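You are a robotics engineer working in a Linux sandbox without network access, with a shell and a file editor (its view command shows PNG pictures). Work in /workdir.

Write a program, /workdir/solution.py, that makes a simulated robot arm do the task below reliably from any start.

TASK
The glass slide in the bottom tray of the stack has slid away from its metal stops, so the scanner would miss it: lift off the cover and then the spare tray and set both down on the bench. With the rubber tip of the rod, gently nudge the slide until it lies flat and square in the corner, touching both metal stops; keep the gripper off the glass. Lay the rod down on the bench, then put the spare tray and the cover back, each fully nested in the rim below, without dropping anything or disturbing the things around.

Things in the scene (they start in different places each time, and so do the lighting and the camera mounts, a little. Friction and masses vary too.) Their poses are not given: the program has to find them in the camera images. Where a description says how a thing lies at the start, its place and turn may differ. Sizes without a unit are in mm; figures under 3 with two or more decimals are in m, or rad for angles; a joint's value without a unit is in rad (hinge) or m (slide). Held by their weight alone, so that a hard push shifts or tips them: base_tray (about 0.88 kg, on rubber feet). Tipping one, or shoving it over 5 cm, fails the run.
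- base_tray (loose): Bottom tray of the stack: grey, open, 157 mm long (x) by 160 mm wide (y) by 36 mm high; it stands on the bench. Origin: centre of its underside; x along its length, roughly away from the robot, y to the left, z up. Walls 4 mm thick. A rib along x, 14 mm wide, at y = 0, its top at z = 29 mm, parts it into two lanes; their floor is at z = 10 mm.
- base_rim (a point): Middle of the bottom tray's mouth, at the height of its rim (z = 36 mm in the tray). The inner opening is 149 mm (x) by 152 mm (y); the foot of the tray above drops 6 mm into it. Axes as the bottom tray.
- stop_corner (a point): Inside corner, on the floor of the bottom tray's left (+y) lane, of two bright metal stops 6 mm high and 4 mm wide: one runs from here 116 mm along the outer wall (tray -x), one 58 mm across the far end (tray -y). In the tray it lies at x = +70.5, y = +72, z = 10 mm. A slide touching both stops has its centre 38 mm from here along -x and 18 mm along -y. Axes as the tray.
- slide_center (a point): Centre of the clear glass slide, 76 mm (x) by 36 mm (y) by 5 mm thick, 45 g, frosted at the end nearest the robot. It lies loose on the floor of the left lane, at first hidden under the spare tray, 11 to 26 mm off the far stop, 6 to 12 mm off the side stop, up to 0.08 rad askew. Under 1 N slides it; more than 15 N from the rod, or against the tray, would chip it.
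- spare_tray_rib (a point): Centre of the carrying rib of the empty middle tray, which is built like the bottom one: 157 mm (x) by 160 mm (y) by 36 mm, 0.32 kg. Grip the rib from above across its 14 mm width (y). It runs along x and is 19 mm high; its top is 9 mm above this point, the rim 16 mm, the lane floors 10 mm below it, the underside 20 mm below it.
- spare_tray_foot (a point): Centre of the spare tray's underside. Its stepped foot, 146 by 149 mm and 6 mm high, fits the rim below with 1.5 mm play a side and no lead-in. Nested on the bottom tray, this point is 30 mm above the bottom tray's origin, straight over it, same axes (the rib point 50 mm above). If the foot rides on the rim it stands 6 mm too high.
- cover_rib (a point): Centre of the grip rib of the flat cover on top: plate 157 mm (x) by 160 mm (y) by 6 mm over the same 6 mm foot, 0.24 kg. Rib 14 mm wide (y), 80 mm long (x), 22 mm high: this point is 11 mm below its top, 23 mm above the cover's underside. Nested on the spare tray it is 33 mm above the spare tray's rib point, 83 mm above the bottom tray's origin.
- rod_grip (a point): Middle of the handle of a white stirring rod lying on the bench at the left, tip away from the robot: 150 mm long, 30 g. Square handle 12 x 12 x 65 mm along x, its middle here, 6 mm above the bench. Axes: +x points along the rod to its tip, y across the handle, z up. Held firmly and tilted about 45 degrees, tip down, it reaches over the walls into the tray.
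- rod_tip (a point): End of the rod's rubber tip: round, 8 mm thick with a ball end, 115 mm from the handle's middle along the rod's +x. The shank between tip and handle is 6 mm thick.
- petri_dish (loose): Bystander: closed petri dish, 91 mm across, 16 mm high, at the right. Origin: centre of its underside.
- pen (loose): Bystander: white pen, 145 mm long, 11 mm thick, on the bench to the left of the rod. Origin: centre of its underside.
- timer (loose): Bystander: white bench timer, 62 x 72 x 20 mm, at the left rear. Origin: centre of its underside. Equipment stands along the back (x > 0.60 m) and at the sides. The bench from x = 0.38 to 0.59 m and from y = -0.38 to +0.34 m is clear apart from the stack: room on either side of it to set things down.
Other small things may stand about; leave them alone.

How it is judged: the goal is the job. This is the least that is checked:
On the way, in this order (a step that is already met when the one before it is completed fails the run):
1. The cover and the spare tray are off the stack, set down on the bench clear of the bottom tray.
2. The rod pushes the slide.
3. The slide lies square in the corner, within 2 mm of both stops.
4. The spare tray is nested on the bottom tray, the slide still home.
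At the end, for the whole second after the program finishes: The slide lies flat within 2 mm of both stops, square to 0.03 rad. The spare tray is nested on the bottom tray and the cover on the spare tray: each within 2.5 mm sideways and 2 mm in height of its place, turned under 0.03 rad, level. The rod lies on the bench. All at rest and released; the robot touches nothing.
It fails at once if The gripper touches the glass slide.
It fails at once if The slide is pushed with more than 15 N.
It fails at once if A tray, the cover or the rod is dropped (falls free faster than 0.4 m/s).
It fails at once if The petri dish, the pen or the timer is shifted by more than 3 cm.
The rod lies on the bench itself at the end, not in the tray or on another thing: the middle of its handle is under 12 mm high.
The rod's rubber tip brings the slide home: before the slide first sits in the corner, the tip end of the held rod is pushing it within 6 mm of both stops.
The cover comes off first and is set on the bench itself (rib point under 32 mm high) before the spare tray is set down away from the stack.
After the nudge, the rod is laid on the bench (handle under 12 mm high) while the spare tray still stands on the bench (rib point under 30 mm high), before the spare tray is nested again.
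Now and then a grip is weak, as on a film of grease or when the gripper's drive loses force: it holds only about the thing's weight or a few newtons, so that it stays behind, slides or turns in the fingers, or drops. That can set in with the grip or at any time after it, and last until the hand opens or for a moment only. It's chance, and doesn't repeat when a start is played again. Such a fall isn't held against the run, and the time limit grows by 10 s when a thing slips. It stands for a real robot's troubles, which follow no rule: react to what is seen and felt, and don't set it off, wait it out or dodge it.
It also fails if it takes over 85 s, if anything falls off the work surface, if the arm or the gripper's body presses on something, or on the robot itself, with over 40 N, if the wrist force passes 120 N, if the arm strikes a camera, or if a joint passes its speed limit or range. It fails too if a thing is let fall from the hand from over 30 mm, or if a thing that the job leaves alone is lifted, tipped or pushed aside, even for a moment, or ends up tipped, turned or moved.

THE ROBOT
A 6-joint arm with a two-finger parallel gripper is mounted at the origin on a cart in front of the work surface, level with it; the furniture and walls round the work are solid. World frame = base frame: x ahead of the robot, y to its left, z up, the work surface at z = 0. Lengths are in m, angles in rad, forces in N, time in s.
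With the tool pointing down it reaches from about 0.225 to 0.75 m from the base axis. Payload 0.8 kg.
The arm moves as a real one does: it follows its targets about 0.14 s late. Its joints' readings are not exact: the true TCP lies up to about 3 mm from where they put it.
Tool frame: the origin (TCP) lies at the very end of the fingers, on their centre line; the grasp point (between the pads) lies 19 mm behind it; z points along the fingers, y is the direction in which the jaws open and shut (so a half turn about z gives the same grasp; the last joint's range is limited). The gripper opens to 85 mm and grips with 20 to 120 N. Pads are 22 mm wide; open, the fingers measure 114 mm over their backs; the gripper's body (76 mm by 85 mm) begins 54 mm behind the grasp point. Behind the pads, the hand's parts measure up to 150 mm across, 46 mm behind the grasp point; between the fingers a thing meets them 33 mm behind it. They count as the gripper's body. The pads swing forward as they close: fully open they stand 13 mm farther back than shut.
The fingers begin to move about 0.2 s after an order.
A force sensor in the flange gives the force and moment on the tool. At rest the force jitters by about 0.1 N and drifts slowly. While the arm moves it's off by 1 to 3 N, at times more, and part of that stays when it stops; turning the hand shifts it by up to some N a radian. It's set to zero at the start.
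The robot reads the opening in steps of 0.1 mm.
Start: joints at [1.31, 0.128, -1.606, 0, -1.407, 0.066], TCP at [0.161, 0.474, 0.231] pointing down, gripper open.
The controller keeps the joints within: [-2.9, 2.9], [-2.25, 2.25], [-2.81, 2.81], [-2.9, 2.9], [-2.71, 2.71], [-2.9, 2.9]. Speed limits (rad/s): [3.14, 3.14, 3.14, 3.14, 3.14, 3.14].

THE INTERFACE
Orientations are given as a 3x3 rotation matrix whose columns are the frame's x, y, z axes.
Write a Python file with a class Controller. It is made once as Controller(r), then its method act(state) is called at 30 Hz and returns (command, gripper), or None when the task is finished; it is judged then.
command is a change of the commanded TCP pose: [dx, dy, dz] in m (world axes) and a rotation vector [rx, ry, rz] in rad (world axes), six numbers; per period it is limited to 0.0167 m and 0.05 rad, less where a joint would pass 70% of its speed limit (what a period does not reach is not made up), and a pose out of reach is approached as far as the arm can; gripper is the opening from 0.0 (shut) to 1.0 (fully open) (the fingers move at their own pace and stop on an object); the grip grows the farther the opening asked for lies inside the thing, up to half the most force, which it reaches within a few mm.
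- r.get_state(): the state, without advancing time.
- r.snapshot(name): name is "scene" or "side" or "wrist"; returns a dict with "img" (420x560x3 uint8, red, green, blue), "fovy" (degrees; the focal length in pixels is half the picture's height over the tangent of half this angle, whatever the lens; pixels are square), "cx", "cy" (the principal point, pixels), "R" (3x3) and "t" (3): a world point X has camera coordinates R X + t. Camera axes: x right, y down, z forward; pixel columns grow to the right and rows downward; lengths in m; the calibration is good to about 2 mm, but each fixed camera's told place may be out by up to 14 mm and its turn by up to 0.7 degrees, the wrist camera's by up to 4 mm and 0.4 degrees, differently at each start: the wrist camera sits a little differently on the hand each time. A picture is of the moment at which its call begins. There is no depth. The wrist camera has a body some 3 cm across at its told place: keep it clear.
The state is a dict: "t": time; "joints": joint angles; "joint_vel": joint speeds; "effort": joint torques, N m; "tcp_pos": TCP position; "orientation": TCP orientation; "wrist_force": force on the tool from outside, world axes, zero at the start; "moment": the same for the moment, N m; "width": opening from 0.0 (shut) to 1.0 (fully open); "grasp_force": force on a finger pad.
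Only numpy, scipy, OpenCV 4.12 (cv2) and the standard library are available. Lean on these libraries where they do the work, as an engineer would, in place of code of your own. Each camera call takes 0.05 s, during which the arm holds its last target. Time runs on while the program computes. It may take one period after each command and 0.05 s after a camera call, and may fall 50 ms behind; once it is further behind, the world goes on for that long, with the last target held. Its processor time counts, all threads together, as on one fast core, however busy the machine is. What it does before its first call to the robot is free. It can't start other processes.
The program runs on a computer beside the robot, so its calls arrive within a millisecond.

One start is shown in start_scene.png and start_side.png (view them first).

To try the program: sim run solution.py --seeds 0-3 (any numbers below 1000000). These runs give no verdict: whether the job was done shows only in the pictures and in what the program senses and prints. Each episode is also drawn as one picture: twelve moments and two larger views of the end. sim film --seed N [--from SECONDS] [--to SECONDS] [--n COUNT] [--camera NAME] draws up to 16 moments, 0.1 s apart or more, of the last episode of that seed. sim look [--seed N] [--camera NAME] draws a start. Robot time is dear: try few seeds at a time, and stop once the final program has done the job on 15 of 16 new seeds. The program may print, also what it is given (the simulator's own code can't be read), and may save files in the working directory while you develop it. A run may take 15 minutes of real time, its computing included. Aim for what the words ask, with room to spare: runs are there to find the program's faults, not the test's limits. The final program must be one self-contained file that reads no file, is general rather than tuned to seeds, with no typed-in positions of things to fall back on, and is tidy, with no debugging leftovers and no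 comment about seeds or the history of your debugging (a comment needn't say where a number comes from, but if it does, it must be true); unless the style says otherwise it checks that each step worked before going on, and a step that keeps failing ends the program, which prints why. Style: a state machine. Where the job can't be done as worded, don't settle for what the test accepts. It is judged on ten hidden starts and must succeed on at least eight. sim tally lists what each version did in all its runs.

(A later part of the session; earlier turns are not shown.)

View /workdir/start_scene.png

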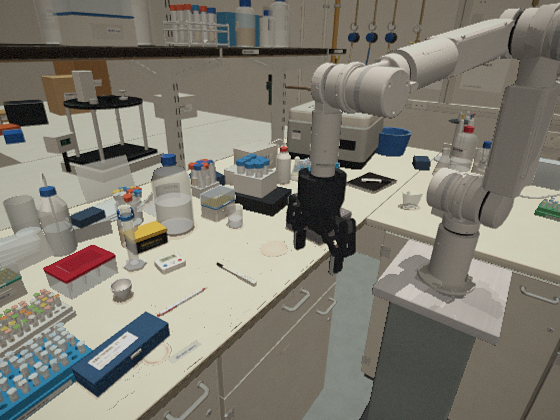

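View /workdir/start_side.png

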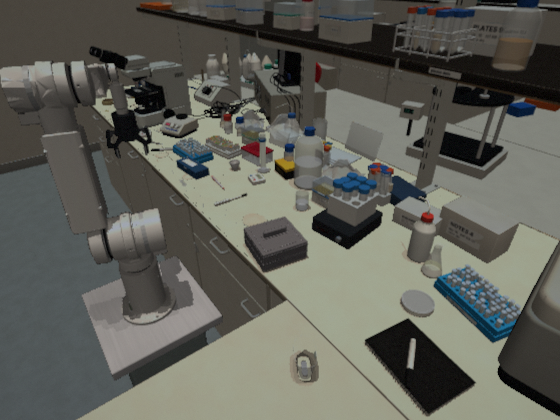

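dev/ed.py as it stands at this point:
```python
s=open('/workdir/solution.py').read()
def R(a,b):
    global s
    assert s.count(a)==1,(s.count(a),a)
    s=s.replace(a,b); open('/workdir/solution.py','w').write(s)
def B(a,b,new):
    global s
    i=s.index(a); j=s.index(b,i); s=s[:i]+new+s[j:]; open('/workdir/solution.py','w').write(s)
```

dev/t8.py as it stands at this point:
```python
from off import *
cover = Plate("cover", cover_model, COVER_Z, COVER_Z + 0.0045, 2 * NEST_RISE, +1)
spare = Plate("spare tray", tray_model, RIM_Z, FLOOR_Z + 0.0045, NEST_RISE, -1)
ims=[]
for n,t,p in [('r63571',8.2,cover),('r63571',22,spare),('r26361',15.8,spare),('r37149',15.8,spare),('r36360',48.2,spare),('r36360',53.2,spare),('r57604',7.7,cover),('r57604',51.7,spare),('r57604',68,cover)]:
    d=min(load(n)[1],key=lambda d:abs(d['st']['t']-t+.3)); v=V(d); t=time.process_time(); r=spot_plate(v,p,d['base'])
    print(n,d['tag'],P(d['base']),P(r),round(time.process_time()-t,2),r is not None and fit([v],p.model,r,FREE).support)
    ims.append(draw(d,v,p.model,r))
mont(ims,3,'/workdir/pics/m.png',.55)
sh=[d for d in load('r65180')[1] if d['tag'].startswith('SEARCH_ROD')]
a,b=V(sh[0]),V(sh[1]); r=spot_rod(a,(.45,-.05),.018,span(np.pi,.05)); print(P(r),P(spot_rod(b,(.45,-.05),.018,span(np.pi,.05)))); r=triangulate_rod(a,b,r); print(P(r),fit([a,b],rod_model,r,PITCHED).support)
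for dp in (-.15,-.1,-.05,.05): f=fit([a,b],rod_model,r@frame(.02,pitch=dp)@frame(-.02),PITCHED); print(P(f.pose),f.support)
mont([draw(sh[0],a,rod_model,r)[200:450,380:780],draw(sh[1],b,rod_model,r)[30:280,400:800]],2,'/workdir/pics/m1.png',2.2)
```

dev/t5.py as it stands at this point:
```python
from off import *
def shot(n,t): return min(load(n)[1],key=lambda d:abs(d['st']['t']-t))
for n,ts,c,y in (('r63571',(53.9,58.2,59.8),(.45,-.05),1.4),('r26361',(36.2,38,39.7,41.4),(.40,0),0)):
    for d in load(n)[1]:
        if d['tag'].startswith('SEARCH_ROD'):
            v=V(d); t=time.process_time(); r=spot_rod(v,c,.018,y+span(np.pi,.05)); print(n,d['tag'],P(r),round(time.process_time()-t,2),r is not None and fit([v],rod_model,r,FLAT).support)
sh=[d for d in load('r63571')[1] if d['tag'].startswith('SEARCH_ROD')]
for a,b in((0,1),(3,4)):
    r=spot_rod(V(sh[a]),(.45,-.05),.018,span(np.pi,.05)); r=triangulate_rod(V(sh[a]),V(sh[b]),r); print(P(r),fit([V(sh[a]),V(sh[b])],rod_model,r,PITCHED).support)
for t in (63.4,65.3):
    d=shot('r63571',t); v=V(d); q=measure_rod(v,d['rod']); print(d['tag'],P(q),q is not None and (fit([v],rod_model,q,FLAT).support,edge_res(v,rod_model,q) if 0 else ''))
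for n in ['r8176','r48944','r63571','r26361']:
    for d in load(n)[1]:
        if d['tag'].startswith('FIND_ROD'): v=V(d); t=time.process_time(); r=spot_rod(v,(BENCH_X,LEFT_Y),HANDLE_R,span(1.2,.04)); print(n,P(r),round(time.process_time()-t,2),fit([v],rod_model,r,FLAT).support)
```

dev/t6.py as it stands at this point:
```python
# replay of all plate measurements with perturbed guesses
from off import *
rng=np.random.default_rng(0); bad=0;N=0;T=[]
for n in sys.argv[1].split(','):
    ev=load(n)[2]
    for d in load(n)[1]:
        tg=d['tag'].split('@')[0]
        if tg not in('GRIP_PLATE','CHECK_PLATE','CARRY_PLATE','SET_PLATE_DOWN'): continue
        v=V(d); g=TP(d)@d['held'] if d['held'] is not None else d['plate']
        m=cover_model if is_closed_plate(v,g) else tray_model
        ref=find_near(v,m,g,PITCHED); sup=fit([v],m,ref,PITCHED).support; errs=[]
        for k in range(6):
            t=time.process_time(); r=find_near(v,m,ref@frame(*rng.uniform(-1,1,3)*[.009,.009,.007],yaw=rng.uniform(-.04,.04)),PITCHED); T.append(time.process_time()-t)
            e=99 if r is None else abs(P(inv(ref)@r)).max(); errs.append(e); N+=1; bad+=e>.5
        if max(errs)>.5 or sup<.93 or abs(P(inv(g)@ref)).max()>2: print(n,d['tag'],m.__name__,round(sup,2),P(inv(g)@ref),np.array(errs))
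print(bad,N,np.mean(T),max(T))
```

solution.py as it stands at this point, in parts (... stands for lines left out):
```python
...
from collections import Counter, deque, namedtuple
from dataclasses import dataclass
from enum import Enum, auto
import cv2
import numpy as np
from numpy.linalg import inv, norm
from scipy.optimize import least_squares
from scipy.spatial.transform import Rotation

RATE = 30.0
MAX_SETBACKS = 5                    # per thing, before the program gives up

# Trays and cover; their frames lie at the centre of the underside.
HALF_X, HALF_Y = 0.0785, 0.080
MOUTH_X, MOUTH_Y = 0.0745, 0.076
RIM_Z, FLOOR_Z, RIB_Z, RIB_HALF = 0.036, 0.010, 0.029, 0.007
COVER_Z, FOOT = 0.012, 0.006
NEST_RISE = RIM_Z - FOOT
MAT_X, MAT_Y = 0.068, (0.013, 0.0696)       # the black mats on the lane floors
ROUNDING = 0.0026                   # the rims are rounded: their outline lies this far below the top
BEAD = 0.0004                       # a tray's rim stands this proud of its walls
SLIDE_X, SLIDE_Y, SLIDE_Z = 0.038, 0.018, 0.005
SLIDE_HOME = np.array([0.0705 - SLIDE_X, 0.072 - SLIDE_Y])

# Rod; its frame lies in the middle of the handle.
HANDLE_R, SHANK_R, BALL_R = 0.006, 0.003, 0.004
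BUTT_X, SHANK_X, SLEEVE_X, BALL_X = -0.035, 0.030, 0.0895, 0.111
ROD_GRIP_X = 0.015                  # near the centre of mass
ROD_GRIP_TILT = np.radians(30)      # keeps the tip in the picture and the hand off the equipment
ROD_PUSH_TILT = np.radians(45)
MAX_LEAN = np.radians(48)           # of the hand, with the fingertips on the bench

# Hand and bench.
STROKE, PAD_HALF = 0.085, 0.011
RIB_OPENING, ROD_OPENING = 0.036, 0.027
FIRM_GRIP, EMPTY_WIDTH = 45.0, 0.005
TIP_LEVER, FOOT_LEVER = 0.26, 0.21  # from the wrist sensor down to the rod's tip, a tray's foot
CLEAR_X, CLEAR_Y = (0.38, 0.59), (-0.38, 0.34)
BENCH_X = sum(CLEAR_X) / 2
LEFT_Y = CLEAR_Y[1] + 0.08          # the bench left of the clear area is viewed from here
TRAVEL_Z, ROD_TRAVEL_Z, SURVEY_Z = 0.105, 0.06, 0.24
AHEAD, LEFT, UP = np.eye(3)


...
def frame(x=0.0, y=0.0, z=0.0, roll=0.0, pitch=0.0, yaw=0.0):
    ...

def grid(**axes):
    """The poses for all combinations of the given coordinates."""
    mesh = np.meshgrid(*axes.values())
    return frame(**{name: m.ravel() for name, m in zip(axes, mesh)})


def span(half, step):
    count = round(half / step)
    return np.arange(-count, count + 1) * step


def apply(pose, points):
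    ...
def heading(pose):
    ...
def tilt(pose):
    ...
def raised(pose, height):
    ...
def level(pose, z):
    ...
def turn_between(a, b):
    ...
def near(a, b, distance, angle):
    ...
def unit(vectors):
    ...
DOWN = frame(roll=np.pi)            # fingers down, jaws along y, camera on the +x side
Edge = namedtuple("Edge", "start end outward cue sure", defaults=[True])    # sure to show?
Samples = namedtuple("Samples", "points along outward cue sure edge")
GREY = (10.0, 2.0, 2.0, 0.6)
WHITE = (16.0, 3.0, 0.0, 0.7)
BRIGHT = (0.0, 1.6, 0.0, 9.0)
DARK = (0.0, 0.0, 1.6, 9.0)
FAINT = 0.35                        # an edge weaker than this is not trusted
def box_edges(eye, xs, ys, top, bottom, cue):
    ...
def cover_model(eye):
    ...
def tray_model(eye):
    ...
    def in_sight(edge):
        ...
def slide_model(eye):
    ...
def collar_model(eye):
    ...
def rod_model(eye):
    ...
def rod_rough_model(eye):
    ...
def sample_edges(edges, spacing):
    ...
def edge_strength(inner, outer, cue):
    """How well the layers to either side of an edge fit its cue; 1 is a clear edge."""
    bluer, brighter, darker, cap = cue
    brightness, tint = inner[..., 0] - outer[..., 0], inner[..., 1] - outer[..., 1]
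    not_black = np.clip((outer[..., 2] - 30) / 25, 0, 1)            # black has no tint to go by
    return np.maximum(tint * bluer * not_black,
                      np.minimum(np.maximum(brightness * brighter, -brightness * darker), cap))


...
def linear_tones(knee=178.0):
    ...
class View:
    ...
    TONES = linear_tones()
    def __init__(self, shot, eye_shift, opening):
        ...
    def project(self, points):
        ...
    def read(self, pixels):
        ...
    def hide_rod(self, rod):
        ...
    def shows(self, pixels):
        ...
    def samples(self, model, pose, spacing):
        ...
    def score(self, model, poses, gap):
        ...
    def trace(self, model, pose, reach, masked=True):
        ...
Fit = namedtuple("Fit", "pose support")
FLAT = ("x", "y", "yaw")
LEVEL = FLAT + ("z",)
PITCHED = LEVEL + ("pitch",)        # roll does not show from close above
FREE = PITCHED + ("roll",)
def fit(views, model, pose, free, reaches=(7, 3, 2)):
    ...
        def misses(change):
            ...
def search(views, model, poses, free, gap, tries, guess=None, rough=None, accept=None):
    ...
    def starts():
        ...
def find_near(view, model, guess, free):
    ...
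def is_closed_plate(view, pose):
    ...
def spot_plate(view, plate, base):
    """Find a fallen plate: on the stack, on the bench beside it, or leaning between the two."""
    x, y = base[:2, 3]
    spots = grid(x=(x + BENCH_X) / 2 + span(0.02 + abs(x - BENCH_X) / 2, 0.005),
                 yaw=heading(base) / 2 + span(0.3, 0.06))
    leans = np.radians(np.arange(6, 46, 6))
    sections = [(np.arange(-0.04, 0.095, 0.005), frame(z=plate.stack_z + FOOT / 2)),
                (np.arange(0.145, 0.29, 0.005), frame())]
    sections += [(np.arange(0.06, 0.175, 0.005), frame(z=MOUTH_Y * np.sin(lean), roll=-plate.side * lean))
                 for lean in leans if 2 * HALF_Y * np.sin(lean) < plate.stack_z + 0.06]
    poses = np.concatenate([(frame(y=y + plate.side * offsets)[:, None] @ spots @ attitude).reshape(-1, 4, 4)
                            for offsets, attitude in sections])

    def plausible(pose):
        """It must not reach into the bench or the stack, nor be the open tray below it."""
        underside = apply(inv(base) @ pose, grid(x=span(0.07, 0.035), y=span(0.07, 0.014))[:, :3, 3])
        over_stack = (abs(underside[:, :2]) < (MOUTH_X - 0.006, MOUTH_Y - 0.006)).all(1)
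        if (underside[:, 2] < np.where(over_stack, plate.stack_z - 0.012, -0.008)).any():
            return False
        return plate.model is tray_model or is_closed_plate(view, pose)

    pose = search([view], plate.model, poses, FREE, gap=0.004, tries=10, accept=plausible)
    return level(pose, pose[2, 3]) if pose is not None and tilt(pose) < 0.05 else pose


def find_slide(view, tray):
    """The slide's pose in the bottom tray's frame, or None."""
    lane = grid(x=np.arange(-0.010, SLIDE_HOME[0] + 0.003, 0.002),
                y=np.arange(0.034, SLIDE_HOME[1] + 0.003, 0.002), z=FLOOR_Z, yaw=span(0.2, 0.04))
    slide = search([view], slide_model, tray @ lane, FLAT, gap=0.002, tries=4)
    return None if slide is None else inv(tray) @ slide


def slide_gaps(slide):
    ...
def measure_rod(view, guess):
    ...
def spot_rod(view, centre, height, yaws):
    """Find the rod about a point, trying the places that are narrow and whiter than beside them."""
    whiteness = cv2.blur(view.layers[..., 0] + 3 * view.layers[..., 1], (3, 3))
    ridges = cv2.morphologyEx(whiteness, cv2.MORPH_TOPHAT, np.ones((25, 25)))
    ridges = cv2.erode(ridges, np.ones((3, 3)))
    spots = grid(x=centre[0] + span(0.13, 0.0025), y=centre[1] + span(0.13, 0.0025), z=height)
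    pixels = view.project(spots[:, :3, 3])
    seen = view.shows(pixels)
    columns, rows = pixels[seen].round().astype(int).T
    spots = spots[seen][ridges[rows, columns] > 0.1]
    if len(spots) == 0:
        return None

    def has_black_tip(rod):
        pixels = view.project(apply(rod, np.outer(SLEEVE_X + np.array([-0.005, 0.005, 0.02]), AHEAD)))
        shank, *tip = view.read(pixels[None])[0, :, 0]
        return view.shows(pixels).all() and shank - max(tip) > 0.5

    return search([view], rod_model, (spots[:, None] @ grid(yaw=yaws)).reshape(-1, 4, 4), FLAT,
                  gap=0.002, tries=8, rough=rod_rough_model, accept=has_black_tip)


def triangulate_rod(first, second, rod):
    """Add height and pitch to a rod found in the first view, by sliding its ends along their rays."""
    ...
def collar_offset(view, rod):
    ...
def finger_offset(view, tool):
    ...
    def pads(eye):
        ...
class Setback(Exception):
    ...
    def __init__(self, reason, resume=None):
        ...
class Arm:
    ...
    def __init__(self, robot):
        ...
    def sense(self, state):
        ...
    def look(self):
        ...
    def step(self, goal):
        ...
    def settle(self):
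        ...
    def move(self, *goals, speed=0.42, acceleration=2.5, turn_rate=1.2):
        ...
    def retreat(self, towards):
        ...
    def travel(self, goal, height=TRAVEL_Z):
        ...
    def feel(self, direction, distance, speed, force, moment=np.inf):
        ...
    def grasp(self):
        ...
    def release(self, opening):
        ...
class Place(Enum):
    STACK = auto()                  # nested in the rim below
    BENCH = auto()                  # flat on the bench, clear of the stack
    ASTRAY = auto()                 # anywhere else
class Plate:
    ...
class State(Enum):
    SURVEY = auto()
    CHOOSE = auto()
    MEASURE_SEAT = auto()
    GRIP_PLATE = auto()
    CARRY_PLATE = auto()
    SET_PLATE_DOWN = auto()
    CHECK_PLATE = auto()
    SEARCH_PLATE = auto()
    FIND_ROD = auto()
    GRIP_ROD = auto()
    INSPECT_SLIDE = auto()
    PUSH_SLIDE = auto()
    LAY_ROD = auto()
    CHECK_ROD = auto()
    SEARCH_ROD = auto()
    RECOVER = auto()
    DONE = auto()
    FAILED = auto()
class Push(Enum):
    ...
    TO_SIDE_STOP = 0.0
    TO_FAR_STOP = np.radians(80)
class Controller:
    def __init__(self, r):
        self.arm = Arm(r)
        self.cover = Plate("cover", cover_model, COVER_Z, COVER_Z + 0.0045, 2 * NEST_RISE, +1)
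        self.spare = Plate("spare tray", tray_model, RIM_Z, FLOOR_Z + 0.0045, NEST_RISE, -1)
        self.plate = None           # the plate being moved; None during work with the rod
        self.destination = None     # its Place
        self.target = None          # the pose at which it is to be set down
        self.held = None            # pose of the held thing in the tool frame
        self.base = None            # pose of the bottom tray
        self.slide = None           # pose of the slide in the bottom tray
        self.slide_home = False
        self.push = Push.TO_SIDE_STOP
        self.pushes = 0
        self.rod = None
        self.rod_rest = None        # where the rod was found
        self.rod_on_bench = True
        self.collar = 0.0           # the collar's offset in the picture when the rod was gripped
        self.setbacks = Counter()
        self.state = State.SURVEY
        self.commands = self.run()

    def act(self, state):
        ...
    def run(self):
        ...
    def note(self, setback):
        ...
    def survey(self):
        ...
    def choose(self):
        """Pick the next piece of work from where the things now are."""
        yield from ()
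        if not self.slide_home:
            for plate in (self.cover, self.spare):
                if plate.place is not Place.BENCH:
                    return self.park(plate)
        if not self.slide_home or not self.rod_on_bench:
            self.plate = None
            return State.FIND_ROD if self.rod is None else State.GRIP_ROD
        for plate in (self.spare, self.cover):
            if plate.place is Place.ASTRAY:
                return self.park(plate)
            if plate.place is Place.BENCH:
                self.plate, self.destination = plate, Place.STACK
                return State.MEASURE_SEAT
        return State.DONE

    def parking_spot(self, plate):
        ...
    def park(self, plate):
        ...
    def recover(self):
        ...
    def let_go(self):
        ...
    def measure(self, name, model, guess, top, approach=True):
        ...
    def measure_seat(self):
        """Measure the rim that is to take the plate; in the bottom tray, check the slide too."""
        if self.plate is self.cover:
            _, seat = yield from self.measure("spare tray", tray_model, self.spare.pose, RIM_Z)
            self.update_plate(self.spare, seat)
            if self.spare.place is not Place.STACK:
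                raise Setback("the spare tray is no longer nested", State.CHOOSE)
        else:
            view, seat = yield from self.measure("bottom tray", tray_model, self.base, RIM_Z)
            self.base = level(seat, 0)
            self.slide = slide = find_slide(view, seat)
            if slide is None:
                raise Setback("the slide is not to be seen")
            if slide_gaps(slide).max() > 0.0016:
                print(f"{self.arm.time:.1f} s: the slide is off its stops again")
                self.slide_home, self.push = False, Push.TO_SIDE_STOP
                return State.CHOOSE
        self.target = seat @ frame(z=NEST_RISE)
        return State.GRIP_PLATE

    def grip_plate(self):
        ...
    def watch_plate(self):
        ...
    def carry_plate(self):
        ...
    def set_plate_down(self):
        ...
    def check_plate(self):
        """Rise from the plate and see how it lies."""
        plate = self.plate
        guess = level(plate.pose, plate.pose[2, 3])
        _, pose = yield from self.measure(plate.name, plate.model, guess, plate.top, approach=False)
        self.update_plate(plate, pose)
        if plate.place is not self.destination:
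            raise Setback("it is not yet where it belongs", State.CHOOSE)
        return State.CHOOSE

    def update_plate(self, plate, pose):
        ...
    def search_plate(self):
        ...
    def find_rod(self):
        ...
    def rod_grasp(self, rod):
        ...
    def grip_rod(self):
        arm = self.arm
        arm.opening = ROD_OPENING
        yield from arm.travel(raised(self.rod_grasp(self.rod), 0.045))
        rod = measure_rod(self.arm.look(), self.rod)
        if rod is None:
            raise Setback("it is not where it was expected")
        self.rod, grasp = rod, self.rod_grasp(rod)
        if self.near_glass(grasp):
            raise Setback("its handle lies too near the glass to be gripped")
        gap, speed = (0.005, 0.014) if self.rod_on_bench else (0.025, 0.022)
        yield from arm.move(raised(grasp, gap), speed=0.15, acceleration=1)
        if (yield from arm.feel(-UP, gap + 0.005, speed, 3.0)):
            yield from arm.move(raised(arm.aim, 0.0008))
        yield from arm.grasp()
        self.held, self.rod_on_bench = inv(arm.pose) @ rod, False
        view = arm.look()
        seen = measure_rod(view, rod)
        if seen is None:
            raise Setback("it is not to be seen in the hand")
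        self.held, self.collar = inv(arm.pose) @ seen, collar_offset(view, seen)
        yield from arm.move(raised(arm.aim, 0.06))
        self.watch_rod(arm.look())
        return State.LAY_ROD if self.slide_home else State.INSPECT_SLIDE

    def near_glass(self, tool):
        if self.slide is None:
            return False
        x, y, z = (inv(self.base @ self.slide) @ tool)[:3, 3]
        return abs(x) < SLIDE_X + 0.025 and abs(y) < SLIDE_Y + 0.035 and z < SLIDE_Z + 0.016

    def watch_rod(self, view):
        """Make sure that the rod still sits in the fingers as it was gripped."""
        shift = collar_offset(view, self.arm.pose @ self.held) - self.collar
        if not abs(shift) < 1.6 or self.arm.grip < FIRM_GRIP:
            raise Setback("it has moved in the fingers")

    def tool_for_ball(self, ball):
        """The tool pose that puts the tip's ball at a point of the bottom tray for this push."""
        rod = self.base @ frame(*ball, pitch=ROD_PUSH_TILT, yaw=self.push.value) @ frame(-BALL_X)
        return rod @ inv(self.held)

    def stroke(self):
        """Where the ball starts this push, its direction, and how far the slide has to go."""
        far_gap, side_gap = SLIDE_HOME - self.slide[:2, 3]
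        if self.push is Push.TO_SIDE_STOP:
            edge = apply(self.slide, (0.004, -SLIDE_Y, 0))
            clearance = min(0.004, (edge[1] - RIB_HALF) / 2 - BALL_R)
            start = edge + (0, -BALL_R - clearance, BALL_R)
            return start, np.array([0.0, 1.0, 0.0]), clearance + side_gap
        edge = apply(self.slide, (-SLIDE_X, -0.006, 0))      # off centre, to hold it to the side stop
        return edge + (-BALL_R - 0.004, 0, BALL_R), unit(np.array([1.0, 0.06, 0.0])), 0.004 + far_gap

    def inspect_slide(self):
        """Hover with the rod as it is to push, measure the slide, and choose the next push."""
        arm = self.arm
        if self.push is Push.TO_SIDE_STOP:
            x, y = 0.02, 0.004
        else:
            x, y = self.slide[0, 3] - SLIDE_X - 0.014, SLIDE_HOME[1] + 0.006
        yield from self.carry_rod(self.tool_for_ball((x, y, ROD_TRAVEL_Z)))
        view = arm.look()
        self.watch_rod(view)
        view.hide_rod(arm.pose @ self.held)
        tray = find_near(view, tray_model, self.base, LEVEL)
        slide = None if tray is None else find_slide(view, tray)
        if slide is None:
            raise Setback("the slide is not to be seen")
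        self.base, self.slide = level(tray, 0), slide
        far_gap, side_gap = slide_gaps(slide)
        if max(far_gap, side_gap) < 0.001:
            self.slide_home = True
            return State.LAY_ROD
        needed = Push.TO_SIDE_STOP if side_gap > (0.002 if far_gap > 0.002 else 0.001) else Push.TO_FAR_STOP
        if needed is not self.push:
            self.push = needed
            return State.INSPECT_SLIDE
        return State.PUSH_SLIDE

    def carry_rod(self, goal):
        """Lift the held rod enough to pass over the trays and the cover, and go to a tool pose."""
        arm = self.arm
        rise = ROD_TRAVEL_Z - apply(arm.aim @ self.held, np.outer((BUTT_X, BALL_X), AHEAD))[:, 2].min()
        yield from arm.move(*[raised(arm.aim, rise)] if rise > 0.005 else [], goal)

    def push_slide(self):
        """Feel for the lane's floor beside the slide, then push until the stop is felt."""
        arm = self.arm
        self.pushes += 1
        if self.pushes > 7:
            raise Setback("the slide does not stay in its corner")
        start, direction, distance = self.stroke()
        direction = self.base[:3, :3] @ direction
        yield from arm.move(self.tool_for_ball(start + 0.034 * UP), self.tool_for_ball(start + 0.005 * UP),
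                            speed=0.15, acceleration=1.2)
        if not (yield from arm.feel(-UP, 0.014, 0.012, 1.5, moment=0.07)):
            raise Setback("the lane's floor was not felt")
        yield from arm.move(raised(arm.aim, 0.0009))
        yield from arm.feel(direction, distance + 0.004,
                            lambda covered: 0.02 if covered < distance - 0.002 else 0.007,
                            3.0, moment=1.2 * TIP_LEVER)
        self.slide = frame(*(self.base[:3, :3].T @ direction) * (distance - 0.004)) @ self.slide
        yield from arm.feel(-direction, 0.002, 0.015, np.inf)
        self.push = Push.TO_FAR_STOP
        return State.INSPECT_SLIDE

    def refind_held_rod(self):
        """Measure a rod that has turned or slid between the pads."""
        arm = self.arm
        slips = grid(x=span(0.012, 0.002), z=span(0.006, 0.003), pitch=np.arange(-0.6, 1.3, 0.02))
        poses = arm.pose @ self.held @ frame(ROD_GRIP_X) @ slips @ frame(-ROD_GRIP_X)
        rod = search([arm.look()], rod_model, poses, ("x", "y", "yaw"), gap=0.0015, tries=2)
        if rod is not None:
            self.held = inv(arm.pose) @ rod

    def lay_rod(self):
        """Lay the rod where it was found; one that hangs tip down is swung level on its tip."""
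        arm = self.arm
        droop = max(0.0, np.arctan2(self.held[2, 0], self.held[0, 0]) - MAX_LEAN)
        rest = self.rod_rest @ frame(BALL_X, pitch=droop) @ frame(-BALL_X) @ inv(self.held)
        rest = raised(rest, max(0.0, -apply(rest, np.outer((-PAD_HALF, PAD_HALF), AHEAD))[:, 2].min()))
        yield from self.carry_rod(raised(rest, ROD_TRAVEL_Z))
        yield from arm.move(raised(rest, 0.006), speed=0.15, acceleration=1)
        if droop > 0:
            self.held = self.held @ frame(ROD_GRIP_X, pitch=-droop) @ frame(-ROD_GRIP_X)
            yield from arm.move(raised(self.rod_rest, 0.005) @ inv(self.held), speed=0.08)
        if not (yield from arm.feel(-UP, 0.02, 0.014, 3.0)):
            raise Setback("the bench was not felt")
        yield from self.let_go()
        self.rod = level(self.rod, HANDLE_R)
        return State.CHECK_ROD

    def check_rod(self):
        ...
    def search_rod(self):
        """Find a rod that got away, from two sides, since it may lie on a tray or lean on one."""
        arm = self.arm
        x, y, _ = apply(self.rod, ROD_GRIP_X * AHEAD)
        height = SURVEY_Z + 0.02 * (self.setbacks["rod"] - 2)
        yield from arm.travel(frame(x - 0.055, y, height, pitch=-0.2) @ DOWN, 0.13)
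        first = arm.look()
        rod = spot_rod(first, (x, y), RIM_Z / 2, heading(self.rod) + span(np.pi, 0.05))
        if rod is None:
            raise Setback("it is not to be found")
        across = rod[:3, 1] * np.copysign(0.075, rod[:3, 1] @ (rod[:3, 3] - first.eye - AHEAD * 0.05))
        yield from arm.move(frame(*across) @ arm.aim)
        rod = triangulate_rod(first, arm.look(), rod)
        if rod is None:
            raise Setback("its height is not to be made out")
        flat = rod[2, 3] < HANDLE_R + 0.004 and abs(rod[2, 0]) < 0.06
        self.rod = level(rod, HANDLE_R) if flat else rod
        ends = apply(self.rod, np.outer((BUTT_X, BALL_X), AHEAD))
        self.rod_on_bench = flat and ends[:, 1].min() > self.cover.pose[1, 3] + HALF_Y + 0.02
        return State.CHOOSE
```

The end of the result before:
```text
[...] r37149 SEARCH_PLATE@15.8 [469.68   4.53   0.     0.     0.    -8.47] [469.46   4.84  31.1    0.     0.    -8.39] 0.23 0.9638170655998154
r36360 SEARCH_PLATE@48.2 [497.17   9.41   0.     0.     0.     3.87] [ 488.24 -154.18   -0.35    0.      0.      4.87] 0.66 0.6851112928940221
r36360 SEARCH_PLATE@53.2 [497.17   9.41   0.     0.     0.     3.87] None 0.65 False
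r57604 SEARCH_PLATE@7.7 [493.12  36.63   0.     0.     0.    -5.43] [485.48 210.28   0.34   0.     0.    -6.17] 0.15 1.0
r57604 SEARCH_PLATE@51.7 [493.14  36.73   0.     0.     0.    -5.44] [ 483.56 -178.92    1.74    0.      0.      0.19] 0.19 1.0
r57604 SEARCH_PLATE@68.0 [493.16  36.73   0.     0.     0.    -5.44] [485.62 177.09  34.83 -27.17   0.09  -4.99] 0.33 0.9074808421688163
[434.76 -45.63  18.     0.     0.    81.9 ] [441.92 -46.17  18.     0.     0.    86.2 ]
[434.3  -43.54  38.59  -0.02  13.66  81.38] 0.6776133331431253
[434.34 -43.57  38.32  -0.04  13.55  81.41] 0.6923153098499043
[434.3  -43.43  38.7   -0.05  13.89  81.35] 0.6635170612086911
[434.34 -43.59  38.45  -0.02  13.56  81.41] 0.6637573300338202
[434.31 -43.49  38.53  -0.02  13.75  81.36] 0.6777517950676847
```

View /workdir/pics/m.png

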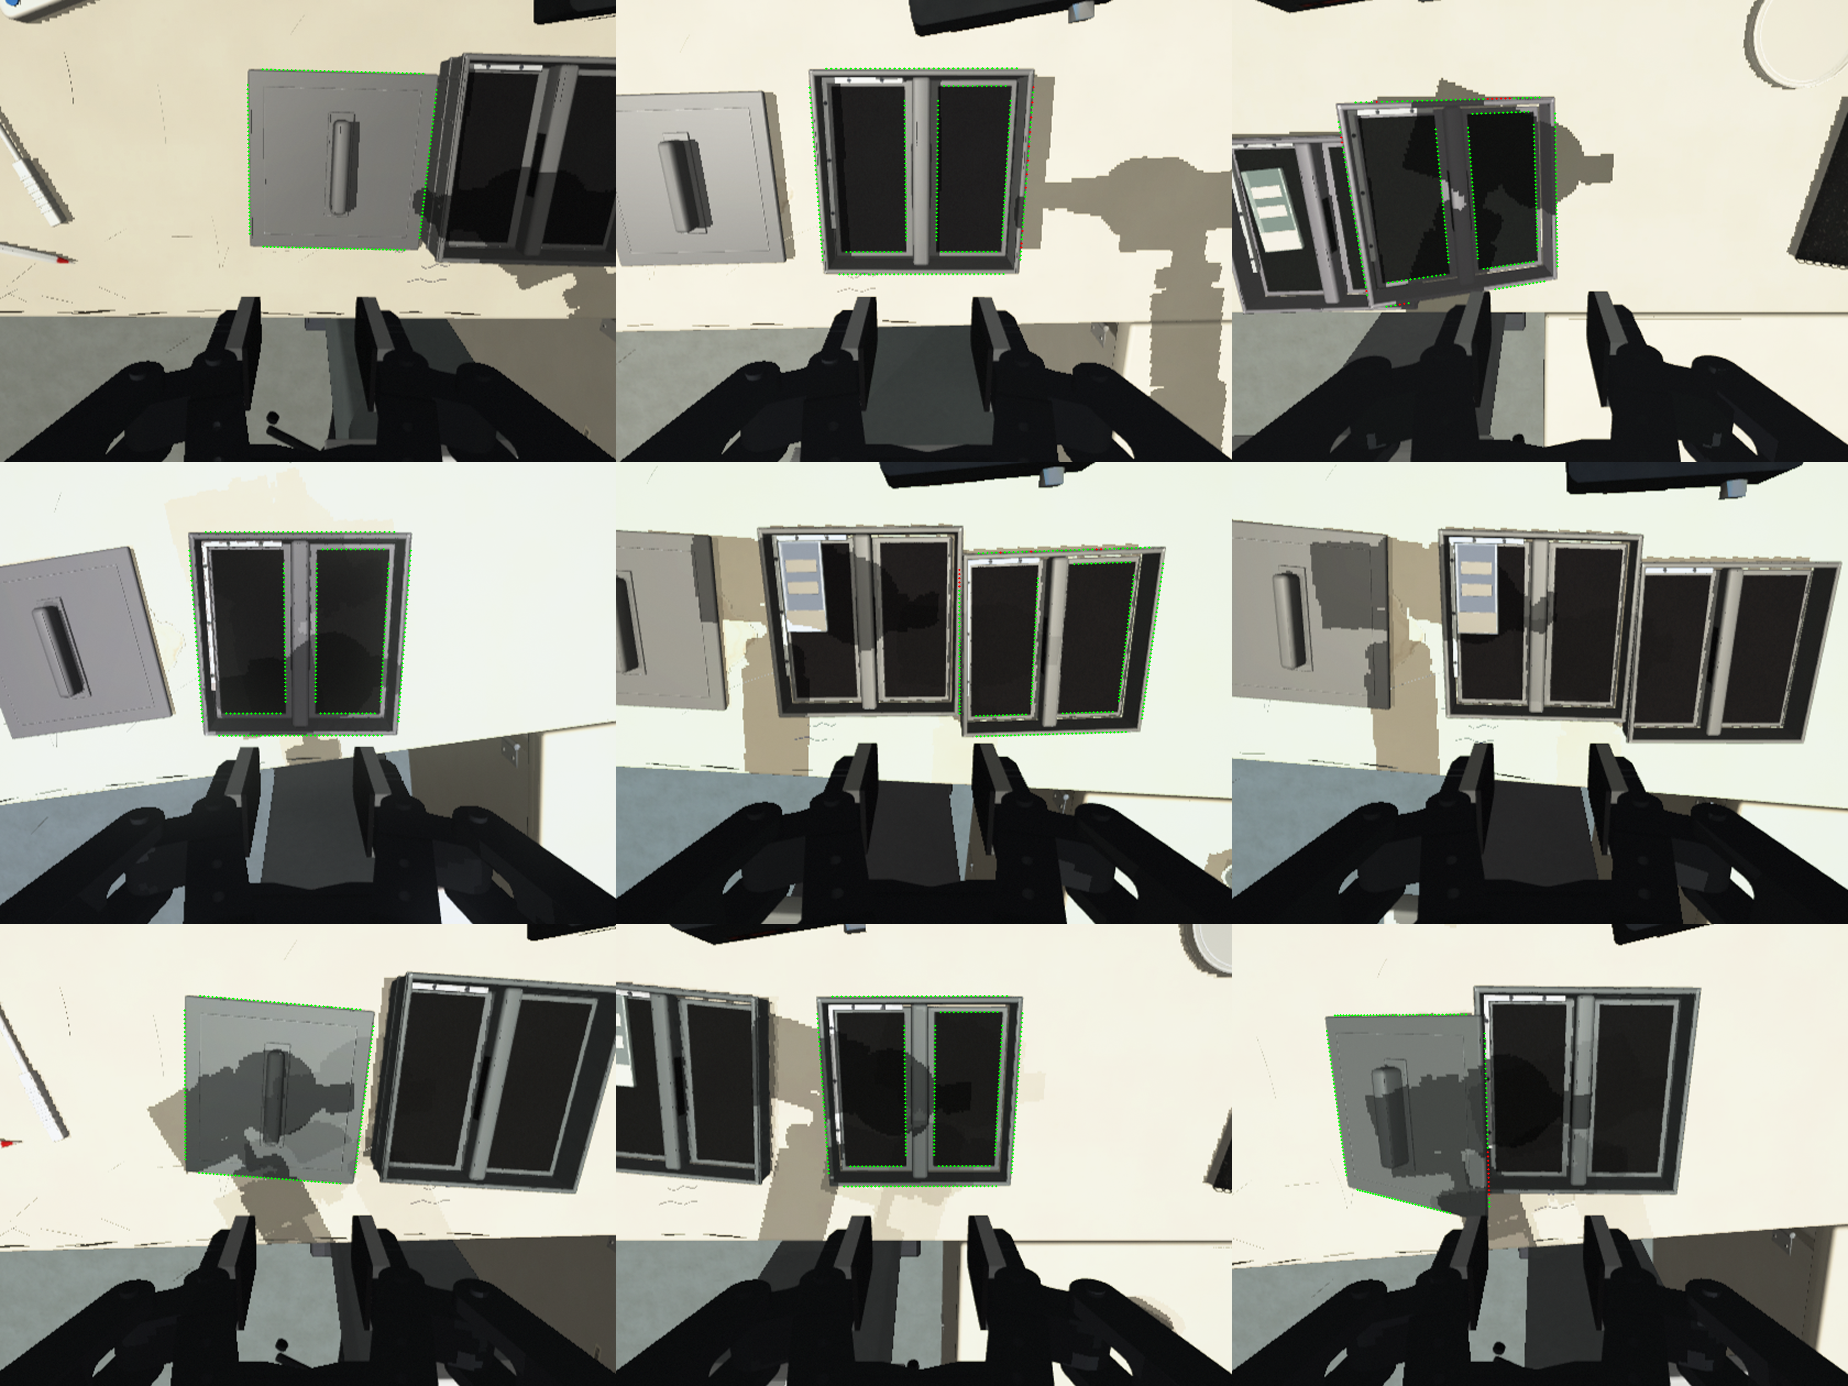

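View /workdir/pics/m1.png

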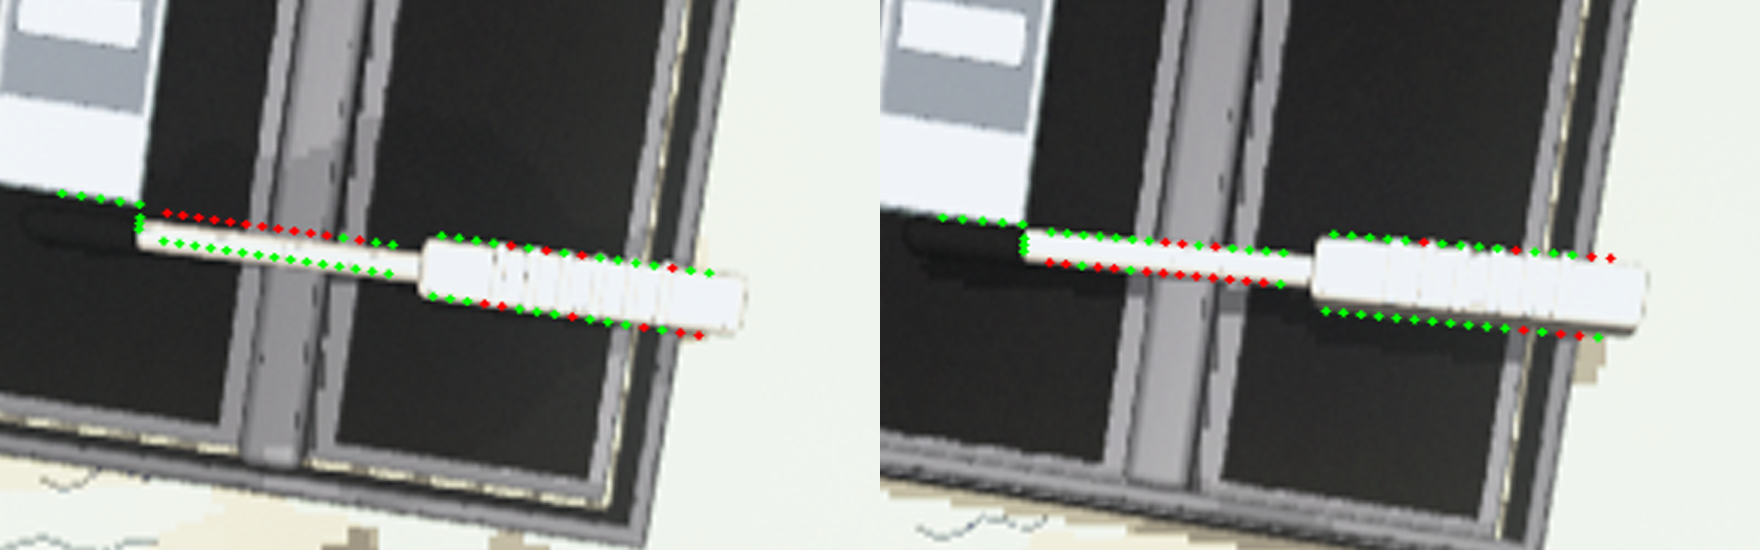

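```bash
cd /workdir/dev; python3 - <<'E'
from ed import *
B("    def plausible(pose):\n        \"\"\"It must not","def find_slide(",'''    underside = grid(x=span(0.06, 0.06), y=span(0.07, 0.014))[:, :, 3].T

    def has_room(candidates):
        """Whether poses keep out of the bench and the stack."""
        x, y, z, _ = np.moveaxis(inv(base) @ candidates @ underside, -2, 0)
        over_stack = (abs(x) < MOUTH_X - FOOT) & (abs(y) < MOUTH_Y - FOOT)
        return (z > np.where(over_stack, plate.stack_z - 0.012, -0.008)).all(-1)

    def plausible(found):
        return has_room(found) and (plate.model is tray_model or is_closed_plate(view, found))

    pose = search([view], plate.model, poses[has_room(poses)], FREE, gap=0.004, tries=10,
                  accept=plausible)
    return level(pose, pose[2, 3]) if pose is not None and tilt(pose) < 0.05 else pose


''')
R('''-plate.side * lean))
                 for lean in leans if 2 * HALF_Y * np.sin(lean) < plate.stack_z + 0.06]
    poses = np.concatenate([(frame(y=y + plate.side * offsets)[:, None] @ spots @ attitude).reshape(-1, 4, 4)
                            for offsets, attitude in sections])

''','''-plate.side * lean))
                 for lean in leans if 2 * HALF_Y * np.sin(lean) < plate.stack_z + 0.06]
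    poses = np.concatenate([combine(frame(y=y + plate.side * offsets), spots) @ attitude
                            for offsets, attitude in sections])
''')
R("def span(half",'''def combine(first, second):
    return (first[:, None] @ second).reshape(-1, 4, 4)


def span(half''')
R("(spots[:, None] @ grid(yaw=yaws)).reshape(-1, 4, 4)","combine(spots, grid(yaw=yaws))")
R("""    return np.maximum(tint * bluer * not_black,
                      np.minimum(np.maximum(brightness * brighter, -brightness * darker), cap))
""","""    contrast = np.minimum(np.maximum(brightness * brighter, -brightness * darker), cap)
    beyond_shadow = (brightness - 0.9) * brighter / 2               # no shadow is that deep
    return np.maximum(np.maximum(tint * bluer * not_black, contrast), beyond_shadow)
""")
R("self.slide_home, self.push = False, Push.TO_SIDE_STOP","self.slide_home = False")
R("        self.push = Push.TO_SIDE_STOP\n        self.pushes = 0","        self.push = Push.TO_FAR_STOP\n        self.pushes = 0")
B("    def stroke(self)","    def carry_rod",'''    def stroke(self):
        """Where in the tray the ball starts this push, its direction, and its way to the stop."""
        slide, gap = self.slide, 0.004
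        far_gap, side_gap = SLIDE_HOME - slide[:2, 3]
        if self.push is Push.TO_SIDE_STOP:      # a little forward, to keep it at the far stop
            edge = apply(slide, (0, -SLIDE_Y, 0))
            gap = min(gap, (edge[1] - RIB_HALF) / 2 - BALL_R)
            direction = unit(LEFT + 0.25 * AHEAD)
            return edge + (0, -BALL_R - gap, BALL_R), direction, (gap + side_gap) / direction[1]
        if side_gap < 0.002:                    # off centre, to keep it at the side stop
            y, direction = -0.006, unit(AHEAD + 0.06 * LEFT)
        else:                                   # through its centre, so that it does not turn
            y, direction = SLIDE_X * np.tan(heading(slide)), AHEAD
        return apply(slide, (-SLIDE_X, y, 0)) + (-BALL_R - gap, 0, BALL_R), direction, gap + far_gap

    def inspect_slide(self):
        """Hover with the rod as it is to push, measure the slide, and choose the next push."""
        arm = self.arm
        if self.push is Push.TO_SIDE_STOP:
            x, y = SLIDE_HOME[0] - 0.005, 0.004
        else:
            x, y = (0.008 if self.slide is None else self.slide[0, 3]) - SLIDE_X - 0.014, SLIDE_HOME[1]
        yield from self.carry_rod(self.tool_for_ball((x, y, ROD_TRAVEL_Z)))
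        view = arm.look()
        self.watch_rod(view)
        view.hide_rod(arm.pose @ self.held)
        tray = find_near(view, tray_model, self.base, LEVEL)
        slide = None if tray is None else find_slide(view, tray)
        if slide is None:
            raise Setback("the slide is not to be seen")
        self.base, self.slide = level(tray, 0), slide
        far_gap, side_gap = slide_gaps(slide)
        if max(far_gap, side_gap) < HOME_GAP:
            self.slide_home = True
            return State.LAY_ROD
        nearly_at_far_stop = SLIDE_HOME[0] - slide[0, 3] < 0.003
        needed = Push.TO_SIDE_STOP if side_gap >= HOME_GAP and nearly_at_far_stop else Push.TO_FAR_STOP
        if needed is not self.push:
            self.push = needed
            return State.INSPECT_SLIDE
        return State.PUSH_SLIDE

''')
R("SLIDE_HOME = np.array([0.0705 - SLIDE_X, 0.072 - SLIDE_Y])\n","SLIDE_HOME = np.array([0.0705 - SLIDE_X, 0.072 - SLIDE_Y])\nHOME_GAP = 0.001                    # the slide is pushed until no gap to a stop is wider\n")
B("    def push_slide","    def refind_held_rod",'''    def push_slide(self):
        """Feel for the lane's floor beside the slide, then push until the stop is felt."""
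        arm = self.arm
        self.pushes += 1
        if self.pushes > MAX_PUSHES:
            raise Setback("the slide does not stay in its corner")
        start, direction, distance = self.stroke()
        yield from arm.move(self.tool_for_ball(start + (RIM_Z - FLOOR_Z + 0.008) * UP),
                            self.tool_for_ball(start + self.tip_doubt * UP), speed=0.15, acceleration=1.2)
        if not (yield from arm.feel(-UP, 2 * self.tip_doubt + 0.004, 0.012, 1.5, moment=0.07)):
            raise Setback("the lane's floor was not felt")
        yield from arm.move(raised(arm.aim, 0.0009))
        forward = self.base[:3, :3] @ direction
        yield from arm.feel(forward, distance + 0.005,
                            lambda covered: 0.02 if covered < distance - 0.002 else 0.007,
                            3.0, moment=PUSH_FORCE * TIP_LEVER)
        yield from arm.feel(-forward, 0.002, 0.015, np.inf)
        self.push = Push.TO_SIDE_STOP
        return State.INSPECT_SLIDE

''')
R("MAX_SETBACKS = 5 ","MAX_PUSHES = 7\nMAX_SETBACKS = 5 ")
R("FIRM_GRIP, EMPTY_WIDTH = 45.0, 0.005\n","FIRM_GRIP, EMPTY_WIDTH = 45.0, 0.005\nPUSH_FORCE = 1.2                    # at the tip; more means that the slide has met a stop\n")
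R("        self.collar = 0.0 ","        self.tip_doubt = 0.0        # how far out the held rod's tip may be in height\n        self.collar = 0.0 ")
R("        gap, speed = (0.005, 0.014) if self.rod_on_bench else (0.025, 0.022)\n","        gap, speed, self.tip_doubt = (0.005, 0.014, 0.005) if self.rod_on_bench else (0.025, 0.022, 0.012)\n")
B("    def refind_held_rod","    def lay_rod",'''    def refind_held_rod(self):
        """Measure the rod anew if it has turned or slid between the pads."""
        view, rod = self.arm.look(), self.arm.pose @ self.held
        if abs(collar_offset(view, rod) - self.collar) < ROD_SLIP:
            return
        slips = grid(x=span(0.014, 0.001), pitch=np.arange(-0.5, 1.3, 0.02))
        rod = search([view], rod_model, rod @ frame(ROD_GRIP_X) @ slips @ frame(-ROD_GRIP_X), FLAT,
                     gap=0.0015, tries=2, rough=rod_rough_model)
        if rod is not None:
            self.held = inv(self.arm.pose) @ rod

''')
R("if not abs(shift) < 1.6 or","if not abs(shift) < ROD_SLIP or")
R("MAX_LEAN =","ROD_SLIP = 1.6                      # pixels; a collar that has moved more means a slip\nMAX_LEAN =")
R("""                self.plate, self.destination = plate, Place.STACK
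                return State.MEASURE_SEAT
""","""                if self.plate is plate and self.destination is Place.STACK and self.target is not None:
                    return State.GRIP_PLATE
                self.plate, self.destination, self.target = plate, Place.STACK, None
                return State.MEASURE_SEAT
""")
R("""            raise Setback("it is not yet where it belongs", State.CHOOSE)
""","""            raise Setback("it is not yet where it belongs", State.CHOOSE)
""")
R("""        x, y, z = (inv(self.base @ self.slide) @ tool)[:3, 3]
        return abs(x) < SLIDE_X + 0.025 and abs(y) < SLIDE_Y + 0.035 and z < SLIDE_Z + 0.016
""","""        x, y, z = (inv(self.base) @ tool)[:3, 3]
        in_lane = self.slide[0, 3] - SLIDE_X - 0.025 < x < MOUTH_X and -RIB_HALF < y < MOUTH_Y
        return in_lane and z < FLOOR_Z + SLIDE_Z + 0.018
""")
R("""        if self.slide is None:
            return False
        x, y, z = (inv(self.base) @ tool)[:3, 3]
        in_lane = self.slide[0, 3] - SLIDE_X - 0.025 < x < MOUTH_X and -RIB_HALF < y < MOUTH_Y
""","""        x, y, z = (inv(self.base) @ tool)[:3, 3]
        rear = -MOUTH_X if self.slide is None else self.slide[0, 3] - SLIDE_X - 0.025
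        in_lane = rear < x < MOUTH_X and -RIB_HALF < y < MOUTH_Y
""")
R("self.rod_on_bench = flat and ends[:, 1].min() > self.cover.pose[1, 3] + HALF_Y + 0.02","self.rod_on_bench = flat and ends[:, 1].min() > self.cover.pose[1, 3] + HALF_Y + 0.02")
E
OMP_NUM_THREADS=1 python3 t8.py; OMP_NUM_THREADS=1 python3 t5.py;  OMP_NUM_THREADS=1 python3 t6.py r8176,r48944,r26361,r37149,r65180,r39991,r57604 | tail -30
```

```text
r63571 SEARCH_PLATE@8.2 [494.6   -7.13   0.     0.     0.    -1.45] [487.69 154.52  -1.16   0.     0.    -1.44] 0.16 0.9718047367925229
r63571 SEARCH_PLATE@22.0 [494.6   -7.13   0.     0.     0.    -1.45] [494.97  -6.52  31.15   0.     0.    -1.51] 0.27 0.96652330225683
r26361 SEARCH_PLATE@15.8 [436.54 -16.82   0.     0.     0.     1.63] [ 458.48 -141.03   23.28   17.81    0.1     1.71] 0.48 0.9385663777994585
r37149 SEARCH_PLATE@15.8 [469.68   4.53   0.     0.     0.    -8.47] [469.46   4.84  31.1    0.     0.    -8.39] 0.2 0.9638170655998154
r36360 SEARCH_PLATE@48.2 [497.17   9.41   0.     0.     0.     3.87] [ 488.15 -153.7     0.99    0.      0.      5.38] 0.47 0.6851069212879579
r36360 SEARCH_PLATE@53.2 [497.17   9.41   0.     0.     0.     3.87] None 0.45 False
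r57604 SEARCH_PLATE@7.7 [493.12  36.63   0.     0.     0.    -5.43] [485.48 210.28   0.34   0.     0.    -6.17] 0.11 1.0
r57604 SEARCH_PLATE@51.7 [493.14  36.73   0.     0.     0.    -5.44] [ 483.56 -178.92    1.74    0.      0.      0.19] 0.23 1.0
r57604 SEARCH_PLATE@68.0 [493.16  36.73   0.     0.     0.    -5.44] [485.62 177.09  34.83 -27.17   0.09  -4.99] 0.37 0.9074808421688163
[434.65 -45.61  18.     0.     0.    81.86] [441.92 -46.16  18.     0.     0.    86.24]
[434.34 -43.6   38.37   0.05  13.52  81.41] 0.6871117015456457
[434.33 -43.55  38.41   0.    13.62  81.38] 0.7143902847540099
[434.31 -43.5   38.64   0.02  13.77  81.37] 0.6935106183805954
[434.35 -43.61  38.41   0.05  13.52  81.42] 0.7070438329374641
[434.36 -43.6   38.49   0.06  13.54  81.43] 0.6721030496802424
r63571 SEARCH_ROD@55.7 [446.48 -60.87  18.     0.     0.    78.78] 1.22 0.8860613542219354
r63571 SEARCH_ROD@56.9 [452.04 -62.79  18.     0.     0.    81.16] 1.65 0.9487118184100299
r63571 SEARCH_ROD@58.5 [446.53 -60.91  18.     0.     0.    78.81] 1.13 0.9127727054591529
r63571 SEARCH_ROD@60.0 [446.47 -60.89  18.     0.     0.    78.76] 0.63 0.9129147001916129
r63571 SEARCH_ROD@61.2 [452.4  -62.44  18.     0.     0.    81.29] 0.73 0.9575903429397503
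r26361 SEARCH_ROD@36.5 [358.09  -5.38  18.     0.     0.     6.07] 1.19 0.8910150669836615
r26361 SEARCH_ROD@38.2 [358.08  -5.4   18.     0.     0.     6.11] 0.51 0.9213683717469754
r26361 SEARCH_ROD@39.9 [358.12  -5.41  18.     0.     0.     6.11] 0.5 0.9070534716214791
r26361 SEARCH_ROD@41.6 [358.09  -5.39  18.     0.     0.     6.11] 0.61 0.9197919710406401
[449.91 -62.34  37.99   0.06   7.42  80.24] 0.9222712894100813
[449.91 -62.39  38.21   0.05   7.52  80.22] 0.9136815661689024
GRIP_ROD@63.5 [452.84 -61.72  38.73   0.21  12.14  80.1 ] (np.float64(0.9181385920185274), '')
GRIP_ROD@65.3 [452.93 -61.21  38.62   0.12  12.14  79.7 ] (np.float64(0.9355286932637914), '')
r8176 [437.58 372.94   6.     0.     0.    -0.26] 0.1 0.9981555850524411
r48944 [503.61 393.6    6.     0.     0.     0.45] 0.1 1.0
r63571 [463.48 429.63   6.     0.     0.    22.9 ] 0.11 1.0
r26361 [428.95 439.77   6.     0.     0.     1.34] 0.11 0.9935710587426281
r8176 CARRY_PLATE@52.3 cover_model 0.91 [ 0.18  0.12 -0.49 -0.   -0.1   0.06] [0.05 0.01 0.07 0.07 0.07 0.43]
r48944 CARRY_PLATE@12.6 tray_model 0.93 [ 0.19  0.09 -0.71 -0.   -0.12  0.05] [0. 0. 0. 0. 0. 0.]
r48944 SET_PLATE_DOWN@46.6 tray_model 0.93 [ 0.02  0.02  0.08 -0.    0.05 -0.02] [0. 0. 0. 0. 0. 0.]
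r48944 SET_PLATE_DOWN@54.0 cover_model 0.87 [-0.43  0.02  0.03  0.    0.02 -0.06] [0.   0.   0.   0.   0.   0.01]
r26361 GRIP_PLATE@3.4 cover_model 1.0 [-5.52 -0.22 -0.52 -0.   -0.1   0.13] [0.06 0.03 0.03 0.01 0.02 0.06]
r26361 GRIP_PLATE@10.6 tray_model 0.96 [-6.42 -0.2   0.04 -0.   -0.08  0.11] [0. 0. 0. 0. 0. 0.]
r26361 CHECK_PLATE@23.3 tray_model 0.92 [ 0.42  0.3   0.35  0.    0.1  -0.07] [0. 0. 0. 0. 0. 0.]
r37149 GRIP_PLATE@3.3 cover_model 0.93 [-0.04  0.19 -0.56  0.   -0.09  0.03] [0. 0. 0. 0. 0. 0.]
r37149 GRIP_PLATE@24.1 tray_model 0.96 [-0.04  0.14  8.83 -0.   -0.55  0.03] [0. 0. 0. 0. 0. 0.]
r37149 GRIP_PLATE@37.5 tray_model 0.96 [-0.08  0.17  8.91 -0.   -0.56  0.02] [0. 0. 0. 0. 0. 0.]
r65180 GRIP_PLATE@3.4 cover_model 0.93 [-0.01  0.    0.01 -0.   -0.08 -0.02] [0.   0.   0.01 0.   0.   0.  ]
r57604 CARRY_PLATE@11.2 cover_model 0.86 [ 0.25 -0.8   1.96  0.    0.75  0.38] [0.   0.   0.   0.   0.   0.03]
r57604 CARRY_PLATE@65.6 cover_model 0.92 [-0.15  0.07  0.18 -0.   -0.04  0.15] [0.28 0.   0.   0.   0.   0.  ]
0 576 0.1103037270538194 0.22160273599999414
```

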